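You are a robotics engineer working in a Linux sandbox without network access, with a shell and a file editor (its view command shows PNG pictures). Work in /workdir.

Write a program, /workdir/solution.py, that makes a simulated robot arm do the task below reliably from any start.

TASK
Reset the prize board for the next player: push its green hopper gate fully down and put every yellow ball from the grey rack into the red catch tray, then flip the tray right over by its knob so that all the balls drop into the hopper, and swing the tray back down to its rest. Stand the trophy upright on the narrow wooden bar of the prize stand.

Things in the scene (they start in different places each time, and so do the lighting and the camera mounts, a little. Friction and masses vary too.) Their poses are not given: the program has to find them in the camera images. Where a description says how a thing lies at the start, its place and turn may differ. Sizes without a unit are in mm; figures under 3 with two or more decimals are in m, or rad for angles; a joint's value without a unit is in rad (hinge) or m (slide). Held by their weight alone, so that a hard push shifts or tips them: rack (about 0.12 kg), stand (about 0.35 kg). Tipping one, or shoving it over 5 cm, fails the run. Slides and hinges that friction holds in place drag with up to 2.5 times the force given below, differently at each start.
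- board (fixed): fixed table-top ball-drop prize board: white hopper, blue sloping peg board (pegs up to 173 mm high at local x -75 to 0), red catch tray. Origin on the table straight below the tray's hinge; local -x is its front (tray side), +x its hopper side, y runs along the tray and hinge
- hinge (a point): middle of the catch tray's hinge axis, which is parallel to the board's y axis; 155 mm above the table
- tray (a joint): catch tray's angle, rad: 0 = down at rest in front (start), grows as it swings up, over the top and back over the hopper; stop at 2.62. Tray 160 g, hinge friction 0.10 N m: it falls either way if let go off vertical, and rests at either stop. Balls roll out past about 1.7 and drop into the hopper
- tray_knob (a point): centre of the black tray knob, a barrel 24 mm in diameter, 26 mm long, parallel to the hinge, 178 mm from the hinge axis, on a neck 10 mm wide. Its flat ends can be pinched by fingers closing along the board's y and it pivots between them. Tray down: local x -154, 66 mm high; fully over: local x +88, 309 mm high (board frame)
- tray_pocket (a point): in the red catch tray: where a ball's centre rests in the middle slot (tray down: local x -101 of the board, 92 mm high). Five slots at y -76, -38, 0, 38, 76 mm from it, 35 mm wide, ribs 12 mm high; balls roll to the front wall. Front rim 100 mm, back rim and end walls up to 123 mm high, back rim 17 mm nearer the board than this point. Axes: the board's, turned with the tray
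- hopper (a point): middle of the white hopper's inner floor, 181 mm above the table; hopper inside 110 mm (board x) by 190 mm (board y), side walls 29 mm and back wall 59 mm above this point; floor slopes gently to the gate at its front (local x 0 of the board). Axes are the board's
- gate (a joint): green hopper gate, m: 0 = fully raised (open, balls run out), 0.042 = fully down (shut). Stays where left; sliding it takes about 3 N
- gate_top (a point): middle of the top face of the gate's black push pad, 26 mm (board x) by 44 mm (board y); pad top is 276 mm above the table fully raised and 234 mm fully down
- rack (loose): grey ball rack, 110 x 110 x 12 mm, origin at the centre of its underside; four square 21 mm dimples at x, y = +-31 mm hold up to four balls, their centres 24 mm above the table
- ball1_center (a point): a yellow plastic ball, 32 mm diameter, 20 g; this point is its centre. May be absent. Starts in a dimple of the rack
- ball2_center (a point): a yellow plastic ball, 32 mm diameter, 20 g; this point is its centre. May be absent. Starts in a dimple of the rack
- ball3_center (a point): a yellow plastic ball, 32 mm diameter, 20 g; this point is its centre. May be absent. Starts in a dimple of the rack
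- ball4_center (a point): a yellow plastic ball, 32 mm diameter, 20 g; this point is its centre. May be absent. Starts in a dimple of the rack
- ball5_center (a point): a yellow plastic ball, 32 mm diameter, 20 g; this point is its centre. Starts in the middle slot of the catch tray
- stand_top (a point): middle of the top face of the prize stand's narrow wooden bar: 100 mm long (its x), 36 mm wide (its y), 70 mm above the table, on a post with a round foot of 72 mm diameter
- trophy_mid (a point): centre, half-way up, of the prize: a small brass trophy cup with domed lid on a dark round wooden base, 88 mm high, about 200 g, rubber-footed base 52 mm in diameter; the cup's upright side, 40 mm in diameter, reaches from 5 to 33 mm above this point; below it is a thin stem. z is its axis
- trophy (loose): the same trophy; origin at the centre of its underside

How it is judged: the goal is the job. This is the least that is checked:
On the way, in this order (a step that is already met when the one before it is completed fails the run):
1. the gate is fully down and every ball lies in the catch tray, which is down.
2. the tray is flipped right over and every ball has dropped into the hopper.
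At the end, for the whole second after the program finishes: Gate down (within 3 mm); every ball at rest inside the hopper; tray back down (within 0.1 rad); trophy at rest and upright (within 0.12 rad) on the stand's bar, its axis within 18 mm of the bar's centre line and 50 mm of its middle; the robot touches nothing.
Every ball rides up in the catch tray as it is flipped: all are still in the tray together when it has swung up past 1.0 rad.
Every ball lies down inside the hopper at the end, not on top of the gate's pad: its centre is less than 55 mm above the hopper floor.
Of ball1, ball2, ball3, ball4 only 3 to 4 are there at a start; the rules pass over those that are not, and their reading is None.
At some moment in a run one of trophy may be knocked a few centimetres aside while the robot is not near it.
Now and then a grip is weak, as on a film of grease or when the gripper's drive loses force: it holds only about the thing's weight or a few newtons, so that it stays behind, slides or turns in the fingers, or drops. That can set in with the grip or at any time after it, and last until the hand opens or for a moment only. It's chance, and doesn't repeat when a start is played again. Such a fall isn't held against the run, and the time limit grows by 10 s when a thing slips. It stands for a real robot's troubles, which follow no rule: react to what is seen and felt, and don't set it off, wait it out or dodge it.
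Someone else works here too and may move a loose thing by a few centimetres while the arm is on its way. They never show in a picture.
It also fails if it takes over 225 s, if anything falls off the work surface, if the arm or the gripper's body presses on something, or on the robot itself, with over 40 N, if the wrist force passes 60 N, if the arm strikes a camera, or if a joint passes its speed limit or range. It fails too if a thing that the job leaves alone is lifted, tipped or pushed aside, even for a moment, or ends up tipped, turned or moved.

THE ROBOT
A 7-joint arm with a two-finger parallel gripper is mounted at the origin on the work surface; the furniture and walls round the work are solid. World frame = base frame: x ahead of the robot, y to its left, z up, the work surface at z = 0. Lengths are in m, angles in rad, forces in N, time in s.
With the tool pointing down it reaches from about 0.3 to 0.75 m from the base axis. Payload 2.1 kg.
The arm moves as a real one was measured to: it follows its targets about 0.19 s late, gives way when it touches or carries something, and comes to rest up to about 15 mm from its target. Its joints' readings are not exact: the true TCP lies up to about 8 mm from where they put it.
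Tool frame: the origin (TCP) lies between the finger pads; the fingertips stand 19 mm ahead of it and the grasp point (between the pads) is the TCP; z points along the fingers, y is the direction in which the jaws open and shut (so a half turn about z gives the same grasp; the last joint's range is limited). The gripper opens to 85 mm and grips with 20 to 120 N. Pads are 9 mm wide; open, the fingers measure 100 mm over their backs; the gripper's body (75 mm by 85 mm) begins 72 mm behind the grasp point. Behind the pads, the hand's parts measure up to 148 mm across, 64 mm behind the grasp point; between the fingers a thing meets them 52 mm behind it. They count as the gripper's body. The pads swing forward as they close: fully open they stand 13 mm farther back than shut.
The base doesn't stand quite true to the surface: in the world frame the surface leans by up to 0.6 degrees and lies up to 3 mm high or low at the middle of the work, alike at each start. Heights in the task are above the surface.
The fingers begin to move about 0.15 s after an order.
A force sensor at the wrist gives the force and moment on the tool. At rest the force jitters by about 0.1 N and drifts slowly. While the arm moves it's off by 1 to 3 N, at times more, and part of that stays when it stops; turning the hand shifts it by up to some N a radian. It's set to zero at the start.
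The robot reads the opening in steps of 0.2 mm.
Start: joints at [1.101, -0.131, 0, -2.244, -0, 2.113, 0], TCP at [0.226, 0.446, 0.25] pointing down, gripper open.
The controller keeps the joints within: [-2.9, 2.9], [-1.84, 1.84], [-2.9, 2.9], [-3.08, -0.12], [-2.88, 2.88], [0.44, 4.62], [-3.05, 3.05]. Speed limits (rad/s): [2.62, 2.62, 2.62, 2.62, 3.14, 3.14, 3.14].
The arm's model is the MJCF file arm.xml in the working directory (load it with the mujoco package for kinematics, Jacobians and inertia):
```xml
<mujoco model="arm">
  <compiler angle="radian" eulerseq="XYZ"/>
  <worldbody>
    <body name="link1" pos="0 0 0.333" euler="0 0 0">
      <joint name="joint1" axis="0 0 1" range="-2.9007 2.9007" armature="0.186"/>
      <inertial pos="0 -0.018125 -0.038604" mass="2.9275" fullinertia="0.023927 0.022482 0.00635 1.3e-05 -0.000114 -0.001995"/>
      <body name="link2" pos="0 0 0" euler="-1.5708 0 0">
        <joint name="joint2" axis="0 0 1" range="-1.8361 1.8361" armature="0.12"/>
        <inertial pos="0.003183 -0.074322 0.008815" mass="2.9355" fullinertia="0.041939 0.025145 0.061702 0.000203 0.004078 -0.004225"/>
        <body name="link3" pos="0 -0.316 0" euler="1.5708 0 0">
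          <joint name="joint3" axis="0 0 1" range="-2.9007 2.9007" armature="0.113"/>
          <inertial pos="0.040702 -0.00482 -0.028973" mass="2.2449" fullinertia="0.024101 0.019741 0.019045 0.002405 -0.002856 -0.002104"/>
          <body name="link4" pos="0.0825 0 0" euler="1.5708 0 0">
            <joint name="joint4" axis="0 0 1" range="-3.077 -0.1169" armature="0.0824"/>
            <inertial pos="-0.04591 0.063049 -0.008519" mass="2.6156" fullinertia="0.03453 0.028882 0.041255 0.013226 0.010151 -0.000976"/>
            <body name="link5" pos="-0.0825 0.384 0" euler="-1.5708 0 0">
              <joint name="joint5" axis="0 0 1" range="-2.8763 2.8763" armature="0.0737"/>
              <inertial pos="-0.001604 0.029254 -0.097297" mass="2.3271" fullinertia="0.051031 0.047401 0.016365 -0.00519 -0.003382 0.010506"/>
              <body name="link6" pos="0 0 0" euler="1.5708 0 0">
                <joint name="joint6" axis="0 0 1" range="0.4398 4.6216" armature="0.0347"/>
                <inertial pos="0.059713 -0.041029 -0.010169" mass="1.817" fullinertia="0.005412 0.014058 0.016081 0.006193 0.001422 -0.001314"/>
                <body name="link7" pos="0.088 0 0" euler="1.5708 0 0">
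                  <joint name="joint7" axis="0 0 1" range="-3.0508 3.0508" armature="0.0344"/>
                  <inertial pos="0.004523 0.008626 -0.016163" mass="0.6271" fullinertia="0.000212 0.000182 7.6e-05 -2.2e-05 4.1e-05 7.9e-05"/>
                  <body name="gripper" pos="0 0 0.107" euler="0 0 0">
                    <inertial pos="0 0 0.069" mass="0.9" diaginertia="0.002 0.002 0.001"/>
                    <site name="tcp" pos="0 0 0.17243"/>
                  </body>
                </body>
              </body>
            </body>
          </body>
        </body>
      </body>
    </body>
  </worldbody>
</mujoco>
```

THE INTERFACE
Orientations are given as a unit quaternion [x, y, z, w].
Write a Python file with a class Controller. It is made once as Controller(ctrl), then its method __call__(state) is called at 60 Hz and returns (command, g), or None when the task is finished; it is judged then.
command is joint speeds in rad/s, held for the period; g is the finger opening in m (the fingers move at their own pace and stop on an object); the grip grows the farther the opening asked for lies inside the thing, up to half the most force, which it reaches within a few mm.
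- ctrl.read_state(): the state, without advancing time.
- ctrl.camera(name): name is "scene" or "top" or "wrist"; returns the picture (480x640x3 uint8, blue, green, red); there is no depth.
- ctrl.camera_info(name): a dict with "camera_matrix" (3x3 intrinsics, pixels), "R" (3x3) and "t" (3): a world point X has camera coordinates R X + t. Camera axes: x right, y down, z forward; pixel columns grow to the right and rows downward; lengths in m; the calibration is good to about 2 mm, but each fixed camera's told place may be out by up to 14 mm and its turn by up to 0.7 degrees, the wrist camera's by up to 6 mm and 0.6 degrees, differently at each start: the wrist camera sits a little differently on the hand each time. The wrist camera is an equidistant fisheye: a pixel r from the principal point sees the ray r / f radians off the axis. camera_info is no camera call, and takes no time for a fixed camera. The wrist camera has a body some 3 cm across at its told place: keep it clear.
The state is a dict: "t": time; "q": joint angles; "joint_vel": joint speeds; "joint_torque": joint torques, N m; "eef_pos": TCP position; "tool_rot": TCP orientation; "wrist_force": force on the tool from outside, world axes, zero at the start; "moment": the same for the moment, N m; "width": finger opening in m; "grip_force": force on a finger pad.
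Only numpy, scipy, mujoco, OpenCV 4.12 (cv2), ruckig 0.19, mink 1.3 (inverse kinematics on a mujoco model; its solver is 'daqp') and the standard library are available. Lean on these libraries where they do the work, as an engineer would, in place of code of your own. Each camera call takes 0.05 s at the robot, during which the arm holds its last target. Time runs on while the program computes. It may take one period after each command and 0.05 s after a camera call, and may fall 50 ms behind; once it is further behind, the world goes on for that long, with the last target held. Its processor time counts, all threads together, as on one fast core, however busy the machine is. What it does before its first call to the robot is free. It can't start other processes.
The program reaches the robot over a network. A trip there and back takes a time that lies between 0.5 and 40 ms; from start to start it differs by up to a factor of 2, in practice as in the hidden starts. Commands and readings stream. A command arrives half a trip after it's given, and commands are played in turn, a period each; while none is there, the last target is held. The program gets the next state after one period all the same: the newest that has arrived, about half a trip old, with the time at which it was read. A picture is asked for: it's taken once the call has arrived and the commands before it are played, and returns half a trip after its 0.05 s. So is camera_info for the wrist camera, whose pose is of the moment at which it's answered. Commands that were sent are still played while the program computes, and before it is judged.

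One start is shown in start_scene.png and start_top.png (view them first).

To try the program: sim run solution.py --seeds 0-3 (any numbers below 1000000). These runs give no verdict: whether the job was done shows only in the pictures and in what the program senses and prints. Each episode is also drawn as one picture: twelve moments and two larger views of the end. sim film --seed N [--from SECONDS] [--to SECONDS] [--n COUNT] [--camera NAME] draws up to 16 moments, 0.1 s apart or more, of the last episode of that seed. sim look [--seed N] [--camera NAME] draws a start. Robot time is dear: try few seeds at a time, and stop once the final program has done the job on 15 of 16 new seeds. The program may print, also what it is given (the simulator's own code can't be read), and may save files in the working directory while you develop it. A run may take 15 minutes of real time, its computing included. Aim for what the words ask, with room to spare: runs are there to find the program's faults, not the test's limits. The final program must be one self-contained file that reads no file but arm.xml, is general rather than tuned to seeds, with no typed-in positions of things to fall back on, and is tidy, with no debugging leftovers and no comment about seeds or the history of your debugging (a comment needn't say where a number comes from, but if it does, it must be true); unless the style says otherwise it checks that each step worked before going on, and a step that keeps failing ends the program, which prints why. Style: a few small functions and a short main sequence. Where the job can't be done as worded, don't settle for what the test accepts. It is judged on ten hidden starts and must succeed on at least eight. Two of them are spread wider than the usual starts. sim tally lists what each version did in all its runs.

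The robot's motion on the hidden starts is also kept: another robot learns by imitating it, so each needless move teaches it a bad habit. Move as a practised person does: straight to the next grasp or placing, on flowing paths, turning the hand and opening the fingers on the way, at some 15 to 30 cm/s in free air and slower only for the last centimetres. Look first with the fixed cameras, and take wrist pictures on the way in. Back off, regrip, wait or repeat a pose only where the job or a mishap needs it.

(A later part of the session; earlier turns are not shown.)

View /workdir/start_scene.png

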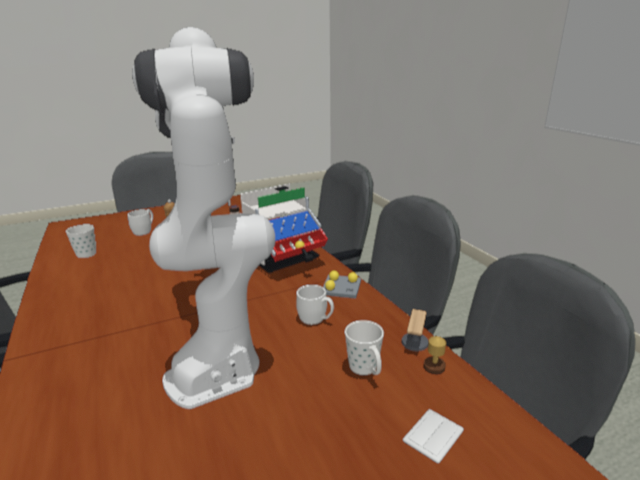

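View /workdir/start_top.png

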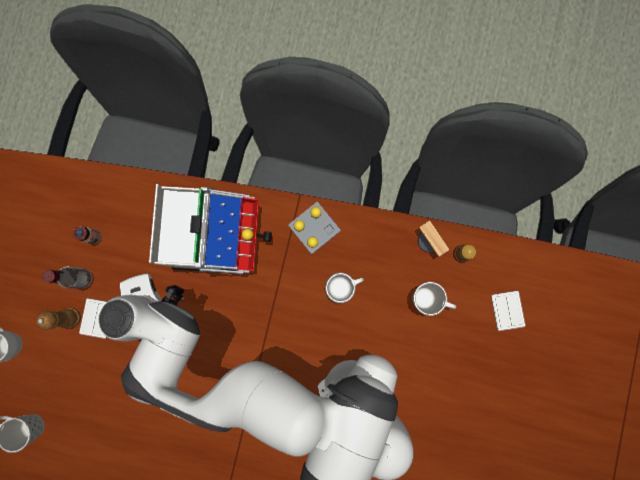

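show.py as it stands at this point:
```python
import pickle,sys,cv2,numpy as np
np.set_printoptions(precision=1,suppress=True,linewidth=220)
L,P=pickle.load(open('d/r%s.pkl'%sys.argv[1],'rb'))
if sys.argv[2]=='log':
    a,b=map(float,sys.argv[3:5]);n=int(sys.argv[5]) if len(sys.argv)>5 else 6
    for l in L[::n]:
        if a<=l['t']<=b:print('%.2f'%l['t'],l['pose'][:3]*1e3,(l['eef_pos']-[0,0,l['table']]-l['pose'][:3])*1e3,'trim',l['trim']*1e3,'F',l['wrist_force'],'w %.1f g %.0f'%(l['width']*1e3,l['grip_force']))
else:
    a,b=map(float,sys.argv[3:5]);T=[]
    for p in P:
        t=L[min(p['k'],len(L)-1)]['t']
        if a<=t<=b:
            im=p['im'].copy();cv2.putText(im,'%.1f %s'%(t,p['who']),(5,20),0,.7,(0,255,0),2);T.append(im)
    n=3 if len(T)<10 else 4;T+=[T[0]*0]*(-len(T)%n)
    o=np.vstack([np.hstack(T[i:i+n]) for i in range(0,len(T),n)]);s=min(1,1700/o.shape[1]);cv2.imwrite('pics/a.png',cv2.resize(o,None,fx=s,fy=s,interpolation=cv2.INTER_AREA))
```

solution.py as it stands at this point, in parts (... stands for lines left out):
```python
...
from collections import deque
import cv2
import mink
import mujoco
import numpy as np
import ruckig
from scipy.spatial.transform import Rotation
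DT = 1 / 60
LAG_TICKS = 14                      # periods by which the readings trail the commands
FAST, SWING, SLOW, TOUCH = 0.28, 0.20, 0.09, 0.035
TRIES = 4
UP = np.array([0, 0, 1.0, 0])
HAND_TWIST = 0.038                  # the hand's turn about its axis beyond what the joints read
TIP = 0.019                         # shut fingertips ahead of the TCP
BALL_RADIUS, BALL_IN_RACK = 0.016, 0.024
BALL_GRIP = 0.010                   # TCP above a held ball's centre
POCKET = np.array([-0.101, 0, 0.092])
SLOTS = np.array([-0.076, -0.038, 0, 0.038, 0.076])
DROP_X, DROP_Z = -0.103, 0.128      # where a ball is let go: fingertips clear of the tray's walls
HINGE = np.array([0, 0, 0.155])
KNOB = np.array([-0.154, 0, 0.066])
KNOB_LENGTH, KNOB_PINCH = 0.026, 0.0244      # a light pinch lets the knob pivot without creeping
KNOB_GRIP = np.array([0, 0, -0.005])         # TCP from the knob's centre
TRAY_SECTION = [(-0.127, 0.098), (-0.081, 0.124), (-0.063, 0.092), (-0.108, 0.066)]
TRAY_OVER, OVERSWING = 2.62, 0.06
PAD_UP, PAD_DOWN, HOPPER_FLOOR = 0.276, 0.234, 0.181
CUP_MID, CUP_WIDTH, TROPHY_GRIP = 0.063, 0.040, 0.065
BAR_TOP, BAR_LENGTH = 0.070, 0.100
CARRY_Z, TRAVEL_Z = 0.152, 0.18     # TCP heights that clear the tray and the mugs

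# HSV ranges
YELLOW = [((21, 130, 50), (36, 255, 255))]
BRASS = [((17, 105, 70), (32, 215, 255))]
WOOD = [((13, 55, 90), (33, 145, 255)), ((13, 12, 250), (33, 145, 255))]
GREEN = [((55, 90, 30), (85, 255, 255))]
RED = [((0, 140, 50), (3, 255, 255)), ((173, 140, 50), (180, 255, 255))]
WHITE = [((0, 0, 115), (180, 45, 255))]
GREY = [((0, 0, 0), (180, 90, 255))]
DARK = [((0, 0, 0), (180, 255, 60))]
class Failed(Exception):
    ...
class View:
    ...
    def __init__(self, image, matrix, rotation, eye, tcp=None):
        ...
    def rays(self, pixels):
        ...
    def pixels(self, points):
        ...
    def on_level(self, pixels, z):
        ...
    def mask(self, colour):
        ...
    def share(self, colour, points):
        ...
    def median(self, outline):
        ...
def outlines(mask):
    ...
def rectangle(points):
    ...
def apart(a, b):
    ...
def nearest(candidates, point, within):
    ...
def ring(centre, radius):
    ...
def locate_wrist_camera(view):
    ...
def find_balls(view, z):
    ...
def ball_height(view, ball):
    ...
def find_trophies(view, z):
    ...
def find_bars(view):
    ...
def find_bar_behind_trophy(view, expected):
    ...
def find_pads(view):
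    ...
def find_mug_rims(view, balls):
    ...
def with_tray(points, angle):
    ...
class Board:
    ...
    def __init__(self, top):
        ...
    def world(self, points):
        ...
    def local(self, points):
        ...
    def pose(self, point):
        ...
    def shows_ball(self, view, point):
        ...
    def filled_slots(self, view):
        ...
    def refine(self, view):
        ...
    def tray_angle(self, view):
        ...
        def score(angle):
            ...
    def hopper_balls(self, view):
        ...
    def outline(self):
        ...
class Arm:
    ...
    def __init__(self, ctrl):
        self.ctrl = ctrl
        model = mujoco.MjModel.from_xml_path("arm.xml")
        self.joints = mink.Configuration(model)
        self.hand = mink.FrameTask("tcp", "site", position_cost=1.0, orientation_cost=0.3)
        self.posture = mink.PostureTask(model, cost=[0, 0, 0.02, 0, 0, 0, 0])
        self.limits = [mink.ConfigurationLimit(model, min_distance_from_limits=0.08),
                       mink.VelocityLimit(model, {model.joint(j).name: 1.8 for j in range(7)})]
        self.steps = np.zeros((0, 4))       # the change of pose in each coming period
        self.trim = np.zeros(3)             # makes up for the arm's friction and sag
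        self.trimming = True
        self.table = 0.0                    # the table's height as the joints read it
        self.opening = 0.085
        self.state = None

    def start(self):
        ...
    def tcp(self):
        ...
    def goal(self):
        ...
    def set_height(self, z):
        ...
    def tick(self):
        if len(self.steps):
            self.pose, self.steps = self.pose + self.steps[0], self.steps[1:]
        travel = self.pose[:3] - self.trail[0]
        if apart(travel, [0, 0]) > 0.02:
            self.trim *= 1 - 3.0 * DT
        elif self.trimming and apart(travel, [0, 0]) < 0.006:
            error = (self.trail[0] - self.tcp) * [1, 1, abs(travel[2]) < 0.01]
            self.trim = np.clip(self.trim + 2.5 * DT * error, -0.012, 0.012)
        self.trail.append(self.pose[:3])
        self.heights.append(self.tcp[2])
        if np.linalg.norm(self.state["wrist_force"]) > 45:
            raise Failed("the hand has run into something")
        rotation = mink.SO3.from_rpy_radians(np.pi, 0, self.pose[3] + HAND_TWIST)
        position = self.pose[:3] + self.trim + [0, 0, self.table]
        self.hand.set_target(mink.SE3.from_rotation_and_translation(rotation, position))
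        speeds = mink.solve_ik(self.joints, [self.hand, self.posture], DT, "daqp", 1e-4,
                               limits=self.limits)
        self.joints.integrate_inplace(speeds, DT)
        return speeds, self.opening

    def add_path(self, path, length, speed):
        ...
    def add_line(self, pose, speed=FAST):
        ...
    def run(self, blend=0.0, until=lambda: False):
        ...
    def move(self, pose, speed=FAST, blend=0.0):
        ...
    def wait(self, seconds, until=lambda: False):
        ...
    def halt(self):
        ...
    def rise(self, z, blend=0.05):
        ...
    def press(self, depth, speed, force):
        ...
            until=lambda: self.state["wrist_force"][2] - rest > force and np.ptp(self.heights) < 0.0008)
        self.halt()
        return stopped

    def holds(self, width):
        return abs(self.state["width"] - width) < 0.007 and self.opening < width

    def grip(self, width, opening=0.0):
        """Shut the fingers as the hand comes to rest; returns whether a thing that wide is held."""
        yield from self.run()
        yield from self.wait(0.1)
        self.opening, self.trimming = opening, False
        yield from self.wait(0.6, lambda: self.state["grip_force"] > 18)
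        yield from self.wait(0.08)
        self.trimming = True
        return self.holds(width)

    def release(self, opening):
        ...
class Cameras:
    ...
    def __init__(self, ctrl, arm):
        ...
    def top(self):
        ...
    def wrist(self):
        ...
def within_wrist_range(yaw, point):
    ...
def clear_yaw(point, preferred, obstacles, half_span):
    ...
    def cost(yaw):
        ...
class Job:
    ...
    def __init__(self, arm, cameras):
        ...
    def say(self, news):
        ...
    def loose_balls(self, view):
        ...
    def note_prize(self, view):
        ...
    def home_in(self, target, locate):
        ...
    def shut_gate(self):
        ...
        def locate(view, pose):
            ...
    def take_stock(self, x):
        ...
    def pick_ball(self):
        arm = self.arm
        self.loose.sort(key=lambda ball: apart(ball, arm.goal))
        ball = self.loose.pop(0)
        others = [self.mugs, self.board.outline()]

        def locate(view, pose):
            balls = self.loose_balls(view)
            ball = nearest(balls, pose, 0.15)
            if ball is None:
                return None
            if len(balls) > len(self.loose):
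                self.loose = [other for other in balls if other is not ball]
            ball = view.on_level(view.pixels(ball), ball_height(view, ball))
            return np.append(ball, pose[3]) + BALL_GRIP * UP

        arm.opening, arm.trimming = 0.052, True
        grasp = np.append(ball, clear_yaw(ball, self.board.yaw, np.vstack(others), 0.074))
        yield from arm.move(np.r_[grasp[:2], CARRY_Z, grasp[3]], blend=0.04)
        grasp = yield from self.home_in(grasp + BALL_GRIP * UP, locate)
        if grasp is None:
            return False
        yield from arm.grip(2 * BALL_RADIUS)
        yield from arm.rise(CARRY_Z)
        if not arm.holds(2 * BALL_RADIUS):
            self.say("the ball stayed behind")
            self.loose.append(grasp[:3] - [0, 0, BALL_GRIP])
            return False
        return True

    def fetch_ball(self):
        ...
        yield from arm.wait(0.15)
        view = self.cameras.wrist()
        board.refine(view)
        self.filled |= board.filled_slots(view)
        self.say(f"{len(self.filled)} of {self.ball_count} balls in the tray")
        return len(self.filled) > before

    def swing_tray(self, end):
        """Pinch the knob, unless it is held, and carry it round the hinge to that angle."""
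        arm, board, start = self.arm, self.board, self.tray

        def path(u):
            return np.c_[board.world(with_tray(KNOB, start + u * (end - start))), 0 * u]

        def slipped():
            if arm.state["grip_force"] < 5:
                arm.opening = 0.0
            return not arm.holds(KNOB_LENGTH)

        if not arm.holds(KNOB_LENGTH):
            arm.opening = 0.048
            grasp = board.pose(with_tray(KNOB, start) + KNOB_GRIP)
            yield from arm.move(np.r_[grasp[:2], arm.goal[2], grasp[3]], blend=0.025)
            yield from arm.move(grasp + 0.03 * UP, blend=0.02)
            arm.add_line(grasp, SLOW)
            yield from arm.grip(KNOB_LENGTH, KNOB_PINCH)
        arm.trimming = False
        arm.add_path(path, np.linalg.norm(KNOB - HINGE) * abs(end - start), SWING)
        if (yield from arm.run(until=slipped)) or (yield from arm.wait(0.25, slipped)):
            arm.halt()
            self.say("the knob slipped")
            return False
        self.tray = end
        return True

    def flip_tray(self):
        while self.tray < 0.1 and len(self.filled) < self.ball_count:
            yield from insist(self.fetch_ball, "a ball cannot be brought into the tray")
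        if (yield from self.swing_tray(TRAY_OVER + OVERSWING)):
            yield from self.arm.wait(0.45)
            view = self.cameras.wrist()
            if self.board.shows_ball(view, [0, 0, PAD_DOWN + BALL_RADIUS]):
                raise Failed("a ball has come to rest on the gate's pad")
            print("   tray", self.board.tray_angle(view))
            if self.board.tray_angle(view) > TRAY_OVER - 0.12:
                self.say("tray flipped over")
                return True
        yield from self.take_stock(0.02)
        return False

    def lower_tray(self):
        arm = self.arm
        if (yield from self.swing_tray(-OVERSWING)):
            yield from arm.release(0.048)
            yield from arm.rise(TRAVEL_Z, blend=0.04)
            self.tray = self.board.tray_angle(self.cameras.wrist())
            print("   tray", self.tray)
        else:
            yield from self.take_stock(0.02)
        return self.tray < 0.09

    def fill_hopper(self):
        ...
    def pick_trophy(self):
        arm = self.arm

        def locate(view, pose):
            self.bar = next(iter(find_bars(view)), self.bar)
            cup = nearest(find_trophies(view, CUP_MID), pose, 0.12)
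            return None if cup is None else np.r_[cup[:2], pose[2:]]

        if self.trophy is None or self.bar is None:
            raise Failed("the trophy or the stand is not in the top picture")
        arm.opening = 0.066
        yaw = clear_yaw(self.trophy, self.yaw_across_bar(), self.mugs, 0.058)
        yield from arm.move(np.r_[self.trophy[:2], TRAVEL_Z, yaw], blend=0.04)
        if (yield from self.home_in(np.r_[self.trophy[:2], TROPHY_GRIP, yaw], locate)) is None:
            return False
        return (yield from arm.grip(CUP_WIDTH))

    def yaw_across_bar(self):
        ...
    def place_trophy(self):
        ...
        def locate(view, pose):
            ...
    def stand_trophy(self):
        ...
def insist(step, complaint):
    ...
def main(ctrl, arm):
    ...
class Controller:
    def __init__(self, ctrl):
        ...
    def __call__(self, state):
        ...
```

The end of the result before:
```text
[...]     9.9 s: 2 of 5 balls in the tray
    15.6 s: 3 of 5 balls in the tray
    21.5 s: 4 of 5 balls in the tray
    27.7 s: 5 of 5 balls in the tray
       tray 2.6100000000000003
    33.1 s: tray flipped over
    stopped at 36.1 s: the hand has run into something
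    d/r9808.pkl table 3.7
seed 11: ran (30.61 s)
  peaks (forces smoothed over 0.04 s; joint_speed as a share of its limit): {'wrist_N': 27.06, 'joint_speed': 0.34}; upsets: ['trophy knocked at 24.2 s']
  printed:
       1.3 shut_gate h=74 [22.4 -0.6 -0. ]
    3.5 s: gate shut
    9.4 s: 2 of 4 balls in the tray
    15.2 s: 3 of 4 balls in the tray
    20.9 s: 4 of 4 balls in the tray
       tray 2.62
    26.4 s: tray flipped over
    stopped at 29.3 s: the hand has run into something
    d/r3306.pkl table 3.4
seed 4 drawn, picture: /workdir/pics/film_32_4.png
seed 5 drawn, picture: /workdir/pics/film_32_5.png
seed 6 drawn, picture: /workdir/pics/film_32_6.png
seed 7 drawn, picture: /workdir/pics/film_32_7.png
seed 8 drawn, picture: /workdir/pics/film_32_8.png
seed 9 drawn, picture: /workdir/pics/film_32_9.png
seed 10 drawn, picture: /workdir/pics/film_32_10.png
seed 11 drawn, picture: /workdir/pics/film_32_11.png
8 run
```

```bash
cd /workdir; python show.py 9860 log 26.6 28 2; python show.py 9860 log 23.2 24.3 4;  python show.py 9808 log 9.9 15.7 6
```

```text
26.62 [417.9 166.7  93. ] [-1.7 -9.3 47.9] trim [ 0. -0.  0.] F [-1.   0.6  2.9] w 25.1 g 34
26.65 [418.2 169.   86.8] [ -1.9 -11.   47.6] trim [ 0. -0.  0.] F [ 0.1 -1.3  1.9] w 25.1 g 34
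26.68 [418.6 171.4  80.6] [ -2.1 -12.7  47.2] trim [ 0. -0.  0.] F [ 0.6 -0.2  2.9] w 25.1 g 34
26.72 [418.9 174.   74.7] [ -2.3 -14.3  46.7] trim [ 0. -0.  0.] F [ 0.2 -1.2  2.8] w 25.1 g 33
26.75 [419.3 176.7  69.2] [ -2.5 -15.8  45.8] trim [ 0. -0.  0.] F [ 0.4 -0.8  1.9] w 25.1 g 33
26.78 [419.6 179.2  64.3] [ -2.7 -16.9  44.4] trim [ 0. -0.  0.] F [ 0.3 -1.7  1. ] w 25.1 g 33
26.82 [420.  181.5  60.2] [ -2.8 -17.6  42.2] trim [ 0. -0.  0.] F [-0.4 -1.3  1.7] w 25.1 g 33
26.85 [420.2 183.4  57.1] [ -2.8 -17.7  39.3] trim [ 0. -0.  0.] F [-0.  -0.1  2.2] w 25.1 g 33
26.88 [420.4 184.9  54.7] [ -2.8 -17.1  35.6] trim [ 0. -0.  0.] F [ 0.  -0.   3.6] w 25.1 g 34
26.92 [420.5 185.8  53.2] [ -2.7 -15.8  31.4] trim [ 0. -0.  0.] F [0.8 0.  3. ] w 25.1 g 34
26.95 [420.6 186.4  52.4] [ -2.5 -14.1  26.8] trim [ 0. -0.  0.] F [ 1.2 -0.3  2.7] w 25.1 g 33
26.98 [420.7 186.6  52. ] [ -2.2 -12.1  22.3] trim [ 0. -0.  0.] F [1.3 0.8 3. ] w 25.1 g 33
27.02 [420.7 186.7  51.9] [ -1.9 -10.1  18. ] trim [ 0. -0.  0.] F [1.6 0.1 2.1] w 25.1 g 34
27.05 [420.7 186.7  51.9] [-1.7 -8.1 14.3] trim [ 0. -0.  0.] F [0.8 0.5 2.6] w 25.1 g 34
27.08 [420.7 186.7  51.9] [-1.4 -6.4 11.1] trim [ 0. -0.  0.] F [1.1 0.7 2. ] w 25.1 g 34
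27.12 [420.7 186.7  51.9] [-0.9 -5.4  9.6] trim [ 0. -0.  0.] F [-16.5 -17.3  51.4] w 25.1 g 40
23.23 [452.8 420.9 304.6] [-10.1 -46.9  20.8] trim [ 0. -0.  0.] F [-0.4 -1.   5.9] w 25.1 g 34
23.30 [453.6 427.2 300.7] [ -9.4 -40.3  21.1] trim [ 0. -0.  0.] F [ 0.  -0.8  5.6] w 25.1 g 34
23.37 [454.1 430.2 298.8] [ -8.3 -31.4  18.9] trim [ 0. -0.  0.] F [ 0.1 -0.7  5.6] w 25.1 g 35
23.43 [454.2 431.  298.3] [ -7.  -21.7  15. ] trim [ 0. -0.  0.] F [-0.1  0.3  6. ] w 25.1 g 35
23.50 [454.2 431.  298.3] [ -5.9 -13.5  10.9] trim [ 0. -0.  0.] F [-0.8  0.9  6.1] w 25.1 g 35
23.57 [454.2 431.  298.3] [-5.1 -7.8  7.8] trim [ 0. -0.  0.] F [-1.1  0.7  4.9] w 25.1 g 36
23.63 [454.2 431.  298.3] [-4.6 -4.3  5.8] trim [ 0. -0.  0.] F [-2.   0.7  4.8] w 25.1 g 36
23.70 [454.2 431.  298.3] [-4.6 -3.7  5.5] trim [ 0. -0.  0.] F [-2.4 -0.7  3.3] w 25.1 g 35
23.77 [454.2 431.  298.3] [-4.6 -3.7  5.5] trim [ 0. -0.  0.] F [-3.4 -1.4  5.3] w 25.1 g 36
23.83 [454.2 431.  298.3] [-4.5 -3.7  5.5] trim [ 0. -0.  0.] F [-3.5 -1.6  5.5] w 25.1 g 36
23.90 [454.2 431.  298.3] [-4.6 -3.7  5.5] trim [ 0. -0.  0.] F [-3.1 -1.6  4.6] w 25.1 g 36
23.97 [454.2 431.  298.3] [-4.6 -3.7  5.5] trim [ 0. -0.  0.] F [-3.1 -1.4  5.2] w 25.1 g 36
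24.03 [454.2 431.  298.3] [-4.5 -3.7  5.5] trim [ 0. -0.  0.] F [-3.5 -1.8  5.1] w 25.1 g 36
24.10 [454.2 431.  298.3] [-4.5 -3.7  5.5] trim [ 0. -0.  0.] F [-3.  -1.9  4.4] w 25.1 g 36
24.17 [454.2 431.  298.3] [-4.5 -3.7  5.5] trim [ 0. -0.  0.] F [-3.4 -1.9  4.2] w 25.1 g 36
24.28 [454.1 430.8 298.4] [-4.5 -3.4  5.3] trim [ 0. -0.  0.] F [-3.3 -1.9  4.3] w 25.1 g 36
9.98 [492.6 247.3 138. ] [2.2 0.1 1. ] trim [4.6 1.8 2.3] F [-0.3 -0.2 -0.2] w 43.9 g 0
10.08 [491.6 243.3 138.2] [3.4 4.3 0.9] trim [4.1 1.8 2. ] F [-0.3 -0.4  0. ] w 43.9 g 0
10.18 [488.5 231.2 138.9] [ 6.5 16.2  0.2] trim [4.  1.8 1.9] F [-0.5 -0.3 -0.2] w 51.9 g 0
10.28 [483.2 210.8 139.9] [12.4 34.7 -1.1] trim [3.1 1.4 1.5] F [-0.4  0.4  0.6] w 51.9 g 0
10.38 [476.6 184.9 141.3] [18.9 52.5 -4.6] trim [2.3 1.  1.1] F [ 1.4  1.  -0.1] w 51.9 g 0
10.48 [469.7 158.  142.7] [23.  61.2 -8.7] trim [1.7 0.7 0.8] F [ 1.4 -0.2 -0.8] w 51.9 g 0
10.58 [462.8 131.2 144.1] [ 25.3  61.6 -11. ] trim [1.2 0.6 0.6] F [ 0.3  0.1 -1.1] w 51.9 g 0
10.68 [455.9 104.4 145.5] [ 26.8  58.5 -11.1] trim [0.9 0.4 0.4] F [-1.1 -1.6 -0.3] w 51.9 g 0
10.78 [449.   77.5 146.9] [ 26.9  55.4 -10.1] trim [0.7 0.3 0.3] F [-1.2 -0.8  1.3] w 51.9 g 0
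10.88 [442.1  50.7 148.3] [25.9 53.7 -8.9] trim [0.5 0.2 0.2] F [-1.2 -0.5 -1.2] w 51.9 g 0
10.98 [435.2  24.2 149.6] [24.4 53.  -8.2] trim [0.4 0.2 0.2] F [ 0.4  1.  -1.4] w 51.9 g 0
11.13 [429.5   1.5 150.6] [17.7 35.7 -6.4] trim [0.3 0.1 0.1] F [ 1.1 -1.6  1.4] w 51.9 g 0
11.23 [426.5 -12.4 147.2] [13.9 28.6 -1.5] trim [0.2 0.1 0.1] F [ 0.4 -1.3  0.5] w 51.9 g 0
11.33 [424.9 -18.8 135.6] [10.  18.7 10.9] trim [0.1 0.1 0.1] F [-0.6 -1.4  1.4] w 51.9 g 0
11.43 [424.6 -19.7 118. ] [ 6.4  7.4 26. ] trim [0.1 0.1 0.1] F [-0.5 -0.9  1. ] w 51.9 g 0
11.53 [424.6 -19.7 100.4] [ 3.3  0.6 35.8] trim [-0.4  0.4  0.1] F [0.3 0.  0.2] w 51.9 g 0
11.63 [424.6 -19.7  86.9] [ 0.4 -0.8 36.4] trim [-0.8  0.7  0.1] F [-0.2 -0.1  1. ] w 51.9 g 0
11.73 [424.6 -19.7  76.2] [-2.2 -0.1 31.1] trim [-0.5  0.8  0.1] F [-0.1 -0.5  0.4] w 51.9 g 0
11.83 [424.6 -19.7  67.1] [-3.8  0.5 24.8] trim [0.3 0.7 0.1] F [-0.6  0.1 -0. ] w 51.9 g 0
11.99 [424.  -20.2  58.3] [-3.3  1.2 15.2] trim [1.3 0.5 0.1] F [ 0.3 -0.9 -0.7] w 51.9 g 0
12.09 [423.  -21.1  49.4] [-1.9  2.  16.5] trim [2.3 0.4 0.1] F [ 0.  -0.2  0. ] w 51.9 g 0
12.19 [423.  -21.1  40.7] [-1.1  2.  18.9] trim [3.  0.2 0.1] F [ 0.6 -1.   0.4] w 51.9 g 0
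12.29 [423.  -21.1  34.9] [-0.5  1.9 17.7] trim [ 3.4 -0.1  0.1] F [-0.2 -1.4  0. ] w 51.9 g 0
12.39 [423.  -21.1  34. ] [-0.4  1.9 11. ] trim [ 3.5 -0.6  0. ] F [-0.2 -0.  -0.1] w 51.9 g 0
12.49 [423.  -21.1  34. ] [-1.2  1.8  4.2] trim [ 3.7 -1.1 -0.5] F [-0.3 -0.7 -0.3] w 51.9 g 0
12.59 [423.  -21.1  34. ] [-2.   1.6  0.2] trim [ 3.7 -1.1 -0.5] F [-0.1 -0.4 -0.2] w 51.9 g 0
12.69 [423.  -21.1  34. ] [-2.1  1.2 -1.1] trim [ 3.7 -1.1 -0.5] F [ 0.3 -0.3 -0.8] w 48.4 g 0
12.79 [423.  -21.1  34. ] [-1.9  1.  -1.1] trim [ 3.7 -1.1 -0.5] F [ 0.6 -0.2 -0. ] w 33.6 g 0
12.89 [423.  -21.1  34. ] [-1.1  0.9 -0.7] trim [ 3.7 -1.1 -0.5] F [ 0.3 -0.4  0.2] w 27.9 g 59
12.99 [423.  -21.1  35. ] [-1.   0.9 -1.7] trim [ 4.  -1.3 -0.3] F [ 0.  -0.4  0.2] w 27.9 g 59
13.09 [423.  -21.1  41.6] [-0.7  0.7 -8.2] trim [ 4.2 -1.5 -0.1] F [-0.1 -0.2 -0.2] w 26.9 g 60
13.19 [423.  -21.1  56.9] [ -0.2   0.7 -23.2] trim [ 4.3 -1.7 -0.1] F [-0.3  0.1 -0.5] w 26.9 g 59
13.29 [423.  -21.1  80. ] [  2.2   0.5 -43.8] trim [ 4.  -1.8 -0.1] F [-0.1 -0.2 -1.3] w 26.9 g 59
13.39 [423.  -21.1 106. ] [  4.2   0.4 -61. ] trim [ 3.2 -1.9 -0.1] F [-0.4 -0.2 -1. ] w 26.9 g 59
13.49 [422.9 -20.1 129.1] [  6.8  -0.8 -66.3] trim [ 1.8 -2.  -0.1] F [ 0.5 -0.1 -1.1] w 26.9 g 60
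13.59 [422.7 -13.4 144.4] [  9.6  -7.7 -56.6] trim [ 0.1 -2.  -0.1] F [ 0.6 -1.8 -0.5] w 26.9 g 60
13.69 [422.1   2.  151. ] [ 11.  -22.8 -37. ] trim [ 0.1 -1.9 -0.1] F [ 0.3 -0.1  0.4] w 26.9 g 60
13.79 [421.1  25.7 152. ] [ 10.4 -42.6 -17. ] trim [ 0.  -1.4 -0.1] F [-0.9 -2.2  0.3] w 26.9 g 60
13.89 [420.1  53.2 152. ] [ 10.1 -57.6  -4.5] trim [ 0.  -1.  -0.1] F [ 0.2 -1.2 -0.1] w 26.9 g 60
13.99 [419.  81. 152.] [ 10.2 -62.4   0.1] trim [ 0.  -0.7 -0. ] F [-1.1 -0.6  0.4] w 26.9 g 60
14.09 [417.9 108.7 152. ] [  8.8 -60.8  -0.1] trim [ 0.  -0.5 -0. ] F [ 0.2 -1.   0.3] w 26.9 g 60
14.19 [416.8 136.5 152. ] [  5.  -58.1  -0.9] trim [ 0.  -0.4 -0. ] F [-0.  -1.4 -0.6] w 26.9 g 60
14.29 [415.8 164.2 152. ] [  0.8 -57.   -1.4] trim [ 0.  -0.3 -0. ] F [-0.8  0.5  0.4] w 26.9 g 60
14.39 [414.7 192.  152. ] [ -1.6 -57.4  -1. ] trim [ 0.  -0.2 -0. ] F [-1.9 -0.  -0.4] w 26.9 g 60
14.49 [413.6 218.8 152. ] [ -2.4 -57.4  -0. ] trim [ 0.  -0.2 -0. ] F [-0.2 -0.5 -1.2] w 26.9 g 60
14.59 [412.8 240.  151.9] [ -2.7 -51.7   0.9] trim [ 0.  -0.1 -0. ] F [ 0.9 -0.4 -0.6] w 26.9 g 60
14.69 [412.3 252.5 149. ] [ -3.1 -38.2   4. ] trim [ 0.  -0.1 -0. ] F [-0.1  1.  -0.8] w 26.9 g 60
14.79 [412.2 256.8 142.9] [ -3.9 -20.8   9.4] trim [ 0.  -0.1 -0. ] F [-1.7  1.2 -1.7] w 26.9 g 60
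14.89 [412.1 257.1 138.5] [-5.  -7.6 10.4] trim [ 0.  -0.1 -0. ] F [ 0.5  1.2 -0.3] w 26.9 g 60
14.99 [412.1 257.1 138. ] [-6.  -2.8  5.4] trim [1.4 0.2 0.2] F [-0.2  0.5 -0.5] w 26.9 g 60
15.09 [412.1 257.1 138. ] [-5.9 -3.   0.4] trim [2.9 0.8 0.5] F [ 1.  -0.3 -0.3] w 26.9 g 60
15.19 [412.1 257.1 138. ] [-4.6 -3.4 -1.9] trim [4.3 1.7 0.9] F [-0.2 -0.1 -0.7] w 26.9 g 60
15.29 [412.1 257.1 138. ] [-2.6 -2.9 -1.9] trim [5.1 2.5 1.4] F [-0.4  0.1 -0.8] w 26.9 g 60
15.39 [412.1 257.1 138. ] [-0.7 -1.9 -1. ] trim [5.5 3.1 1.7] F [ 0.1 -0.2  0.1] w 35.2 g 0
15.49 [412.1 257.1 138. ] [ 0.8 -0.9  0.1] trim [5.5 3.4 1.8] F [-0.1 -0.1 -0.2] w 43.9 g 0
15.59 [412.1 257.  138. ] [ 1.8 -0.3  0.8] trim [5.1 3.5 1.7] F [-0.1 -0.5 -0.1] w 43.9 g 0
```

```bash
cd /workdir; python - <<'E'
s=open('solution.py').read()
def rep(a,b):
    global s
    assert s.count(a)==1,a
    s=s.replace(a,b)
a=s.index('    def swing_tray(');b=s.index('    def flip_tray(')
s=s[:a]+'''    def pinch_knob(self):
        arm = self.arm
        arm.opening, arm.trimming = 0.048, True
        grasp = self.board.pose(with_tray(KNOB, self.tray) + KNOB_GRIP)
        yield from arm.move(np.r_[grasp[:2], arm.goal[2], grasp[3]], blend=0.025)
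        yield from arm.move(grasp + 0.03 * UP, blend=0.02)
        arm.add_line(grasp, SLOW)
        yield from arm.grip(KNOB_PINCH)

    def swing_tray(self, stop):
        """Carry the knob round the hinge and ease the tray against that stop."""
        arm, board = self.arm, self.board

        def add_arc(end, speed):
            start, self.tray = self.tray, end
            arm.add_path(lambda u: np.c_[board.world(with_tray(KNOB, start + u * (end - start))), 0 * u],
                         np.linalg.norm(KNOB - HINGE) * abs(end - start), speed)

        def slipped():
            if arm.state["grip_force"] < 5:
                arm.opening = 0.0
            return not arm.holds(KNOB_LENGTH)

        if not arm.holds(KNOB_LENGTH):
            yield from self.pinch_knob()
        arm.trimming = False
        overswing = OVERSWING if stop else -OVERSWING
        if abs(stop - self.tray) > 2 * OVERSWING:
            add_arc(stop - overswing, SWING)
            yield from arm.run(blend=0.004, until=slipped)
        if not slipped():
            add_arc(stop + overswing, TOUCH)
        if (yield from arm.run(until=slipped)) or (yield from arm.wait(0.2, slipped)):
            arm.halt()
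            self.say("the knob slipped")
            return False
        return True

'''+s[b:]
rep('swing_tray(TRAY_OVER + OVERSWING)','swing_tray(TRAY_OVER)')
rep('swing_tray(-OVERSWING)','swing_tray(0.0)')
rep('2.62, 0.06','2.62, 0.05')
rep('self.arm.wait(0.45)','self.arm.wait(0.25)')
rep('''    def grip(self, width, opening=0.0):
        """Shut the fingers as the hand comes to rest; returns whether a thing that wide is held."""''','''    def grip(self, opening=0.0):
        """Shut the fingers as the hand comes to rest."""''')
rep('''        self.trimming = True
        return self.holds(width)
''','''        self.trimming = True
''')
rep('arm.grip(2 * BALL_RADIUS)','arm.grip()')
rep('        return (yield from arm.grip(CUP_WIDTH))','        yield from arm.grip()\n        return arm.holds(CUP_WIDTH)')
rep('''        if np.linalg.norm(self.state["wrist_force"]) > 45:
''','''        self.forces.append(np.linalg.norm(self.state["wrist_force"]))
        if min(self.forces) > 35:
''')
rep('''maxlen=6)
''','''maxlen=6)
        self.forces = deque([0.0] * 4, maxlen=4)
''')
open('solution.py','w').write(s)
E
cat solution.py tail.py > dev.py; sim run dev.py --seeds 4
```

```text
seed 4: ran (42.18 s)
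  peaks (forces smoothed over 0.04 s; joint_speed as a share of its limit): {'wrist_N': 16.95, 'joint_speed': 0.33}
  printed:
       1.5 shut_gate h=71 [18.  -3.1 -0. ]
    3.5 s: gate shut
    8.9 s: 2 of 4 balls in the tray
    13.8 s: 3 of 4 balls in the tray
    18.7 s: 4 of 4 balls in the tray
       tray 2.62
    24.4 s: tray flipped over
       tray 0.03
       hopper 2.4619280259527563
    31.2 s: tray at 0.46 rad, slots [0, 1, 2, 3] filled, 0 loose
    35.1 s: the knob slipped
    37.9 s: tray at 0.03 rad, slots [] filled, 0 loose
    39.3 s: tray at 0.20 rad, slots [] filled, 0 loose
    39.8 s: tray at 0.24 rad, slots [] filled, 0 loose
    40.3 s: tray at 0.22 rad, slots [] filled, 0 loose
    40.8 s: tray at 0.23 rad, slots [] filled, 0 loose
    stopped at 40.8 s: a ball cannot be brought into the tray
    d/r9860.pkl table 3.7
seed 4 drawn, picture: /workdir/pics/film_33_4.png
1 run
```

```bash
cd /workdir; python show.py 9860 pics 24 39.5; python show.py 9860 log 26.5 28 4
```

View /workdir/pics/a.png

```text
26.55 [416.7 157.9 137.9] [-0.3  2.8 49.1] trim [ 0. -0.  0.] F [-0.9 -3.3  3.3] w 25.1 g 34
26.62 [416.9 159.3 124.7] [-0.7 -0.7 49. ] trim [ 0. -0.  0.] F [-0.4 -2.7  3.5] w 25.1 g 34
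26.68 [417.2 161.6 111.7] [-1.1 -4.2 48.6] trim [ 0. -0.  0.] F [ 1.4 -3.3  3.3] w 25.1 g 34
26.75 [417.7 164.9  98.8] [-1.5 -7.7 48.1] trim [ 0. -0.  0.] F [ 0.8 -1.7  2. ] w 25.1 g 34
26.82 [418.2 168.9  87. ] [ -1.9 -10.9  46.7] trim [ 0. -0.  0.] F [-0.2 -1.4  1.8] w 25.1 g 34
26.88 [418.7 172.7  77.6] [ -2.2 -13.   43.2] trim [ 0. -0.  0.] F [-1.4 -0.3  3.5] w 25.1 g 34
26.95 [419.1 175.4  71.8] [ -2.2 -13.1  36.5] trim [ 0. -0.  0.] F [-0.9 -0.5  2.6] w 25.1 g 34
27.02 [419.3 176.8  69.1] [ -1.9 -11.2  27.6] trim [ 0. -0.  0.] F [0.3 0.1 2. ] w 25.1 g 34
27.08 [419.4 177.8  67.1] [-1.7 -8.7 19.6] trim [ 0. -0.  0.] F [1.3 1.  1.8] w 25.1 g 34
27.15 [419.6 178.9  65. ] [-1.4 -6.8 14.2] trim [ 0. -0.  0.] F [0.4 1.8 2. ] w 25.1 g 34
27.22 [419.7 180.   63. ] [-1.3 -5.6 11.2] trim [ 0. -0.  0.] F [1.1 1.2 2.5] w 25.1 g 34
27.28 [419.9 181.1  61. ] [-1.2 -5.3 10.1] trim [ 0. -0.  0.] F [-0.1  0.6  2.4] w 25.1 g 34
27.35 [420.1 182.3  59. ] [-1.3 -5.5 10.2] trim [ 0. -0.  0.] F [0.6 0.2 2.9] w 25.1 g 34
27.42 [420.2 183.5  57. ] [-1.3 -5.9 10.7] trim [ 0. -0.  0.] F [-0.2 -0.3  2.4] w 25.1 g 34
27.48 [420.4 184.7  55.1] [-1.4 -6.5 11.5] trim [ 0. -0.  0.] F [ 0.1 -0.7  2.5] w 25.1 g 34
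27.55 [420.5 185.6  53.7] [-1.5 -6.7 11.5] trim [ 0. -0.  0.] F [ 0.2 -0.4  3.1] w 25.1 g 34
27.62 [420.5 185.7  53.4] [-1.4 -6.  10.3] trim [ 0. -0.  0.] F [-0.2 -1.2  2.5] w 25.1 g 34
27.68 [420.5 185.7  53.4] [-1.3 -5.1  8.7] trim [ 0. -0.  0.] F [-0.4 -1.7  5.1] w 25.1 g 34
27.75 [420.5 185.7  53.4] [-1.  -5.   8.7] trim [ 0. -0.  0.] F [-5.2 -5.3 10.7] w 25.1 g 35
27.82 [420.5 185.7  53.4] [-1.  -5.   8.7] trim [ 0. -0.  0.] F [-5.4 -4.9 10.1] w 25.1 g 35
27.88 [420.5 185.7  53.4] [-1.1 -5.   8.7] trim [ 0. -0.  0.] F [-5.1 -4.9 10.2] w 25.1 g 35
27.95 [420.5 185.7  53.4] [-1.  -5.   8.7] trim [ 0. -0.  0.] F [-5.2 -4.9 10.3] w 25.1 g 35
```

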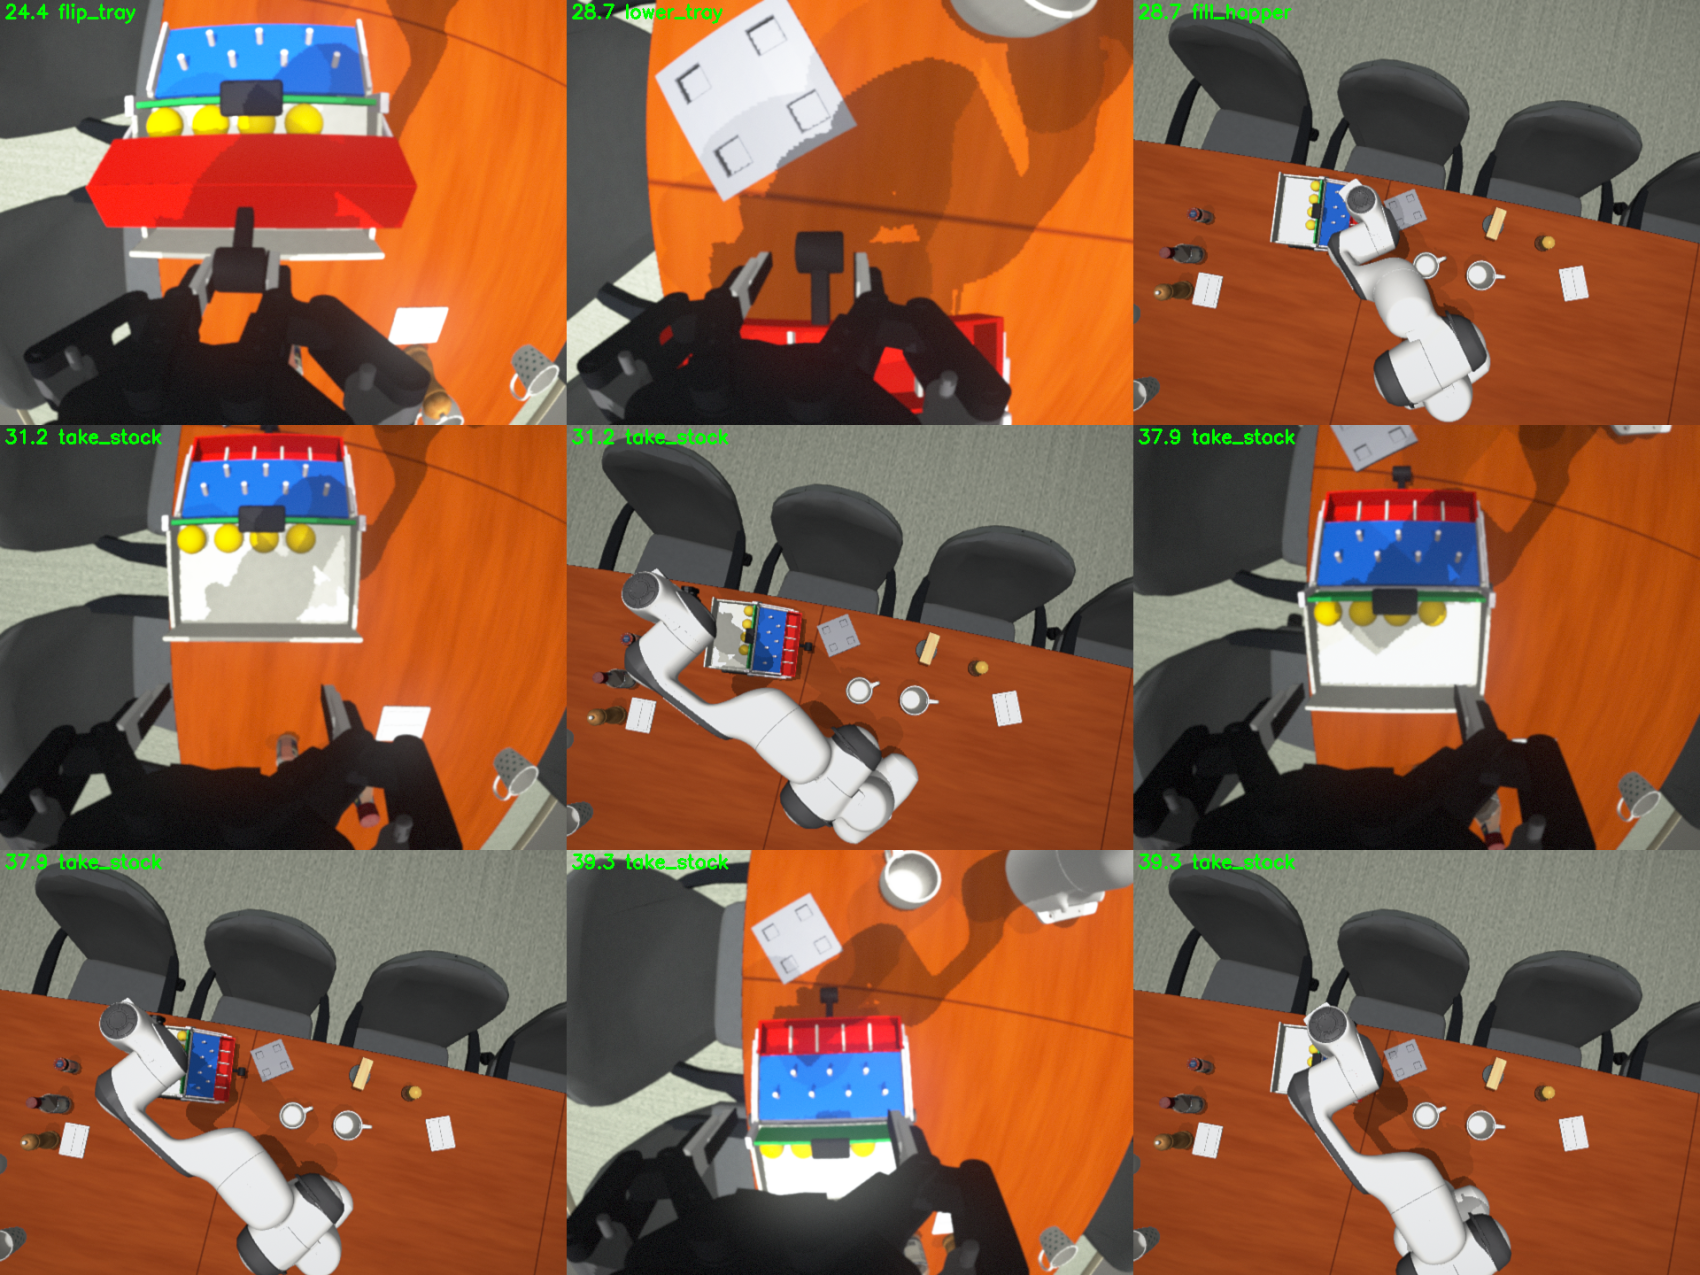

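```bash
cd /workdir; cat > ba.py <<'E'
from solution import *
import pickle,glob
from scipy.optimize import least_squares
np.set_printoptions(precision=2,suppress=True,linewidth=200)
EY=[]
for f in ('9860','6624','832','5308','5321','9278','9808','3306'):
    L,P=pickle.load(open('d/r%s.pkl'%f,'rb'));V=[View(p['im'],*p['a']) for p in P];mount=P[0]['a'][1];obs=[];B=[]
    EY.append((locate_wrist_camera(V[0])-V[0].eye)*1e3);b=Board(V[1])
    for p,v in list(zip(P,V))[2:]:
        if not v.fisheye or p['who'] not in('home_in','fetch_ball'):continue
        Rt=v.rotation.T@mount;dz=L[p['k']]['table']-L[-1]['table']
        for z in(.024,.092):
          for X in find_balls(v,z):
            l=b.local(v.on_level(v.pixels(X),.092))
            if (z>.05)!=(abs(l[0]+.101)<.03 and abs(l[1])<.11):continue
            if v.pixels(X)[1]>275 or v.pixels(X)[1]<25:continue
            k=[j for j,q in enumerate(B) if np.linalg.norm(q-X)<.018]
            if not k:B.append(X);k=[len(B)-1]
            obs.append((k[0],Rt,v.tcp+[0,0,dz],Rt.T@(v.eye-v.tcp),Rt.T@v.rays(v.pixels(X))))
    B=np.array(B)
    def res(x):
        C=Rotation.from_rotvec(x[:3]).as_matrix();Q=x[3:].reshape(-1,3);o=[]
        for k,R,t,e,d in obs:
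            w=R@C@d;q=Q[k]-t-R@C@e;o+=list(q-w*(w@q))
        return np.r_[o,.1*(Q[:,2]-B[:,2])]*1e3
    r=least_squares(res,np.r_[0,0,0,B.ravel()],loss='soft_l1');print(f,len(obs),np.degrees(r.x[:3]),'rms %.2f'%r.fun.std(),(r.x[5::3]-B[:,2])*1e3)
print(np.mean(EY,0),np.std(EY,0))
E
python ba.py
```

```text
9860 21 [ 1.14 -0.1   0.17] rms 0.32 [ 1.83  1.07 -1.74 -1.22 -1.83  0.    0.  ]
6624 36 [ 1.02  0.73 -0.59] rms 0.77 [-2.91 -5.03 -3.44 -4.19 -3.46 -1.81 -1.59 -1.85]
832 29 [0.58 0.29 0.41] rms 0.56 [-0.85 -2.77 -1.61 -1.16 -1.38]
5308 22 [0.35 0.09 0.48] rms 0.22 [-0.58 -1.15 -3.1  -1.81 -3.67]
5321 14 [-0.17  0.77  0.1 ] rms 0.29 [ 2.6  -1.65 -2.84 -4.65]
9278 23 [0.36 1.44 0.02] rms 0.37 [ 4.52  0.19 -2.99 -0.39 -2.3 ]
9808 22 [ 0.5  -0.19  0.62] rms 0.41 [-1.26  0.75 -1.87  1.13  2.02]
3306 10 [0.77 0.8  0.12] rms 0.70 [ 6.75  0.   -2.17  1.42]
[-0.48  0.08  2.01] [3.11 2.1  2.67]
```

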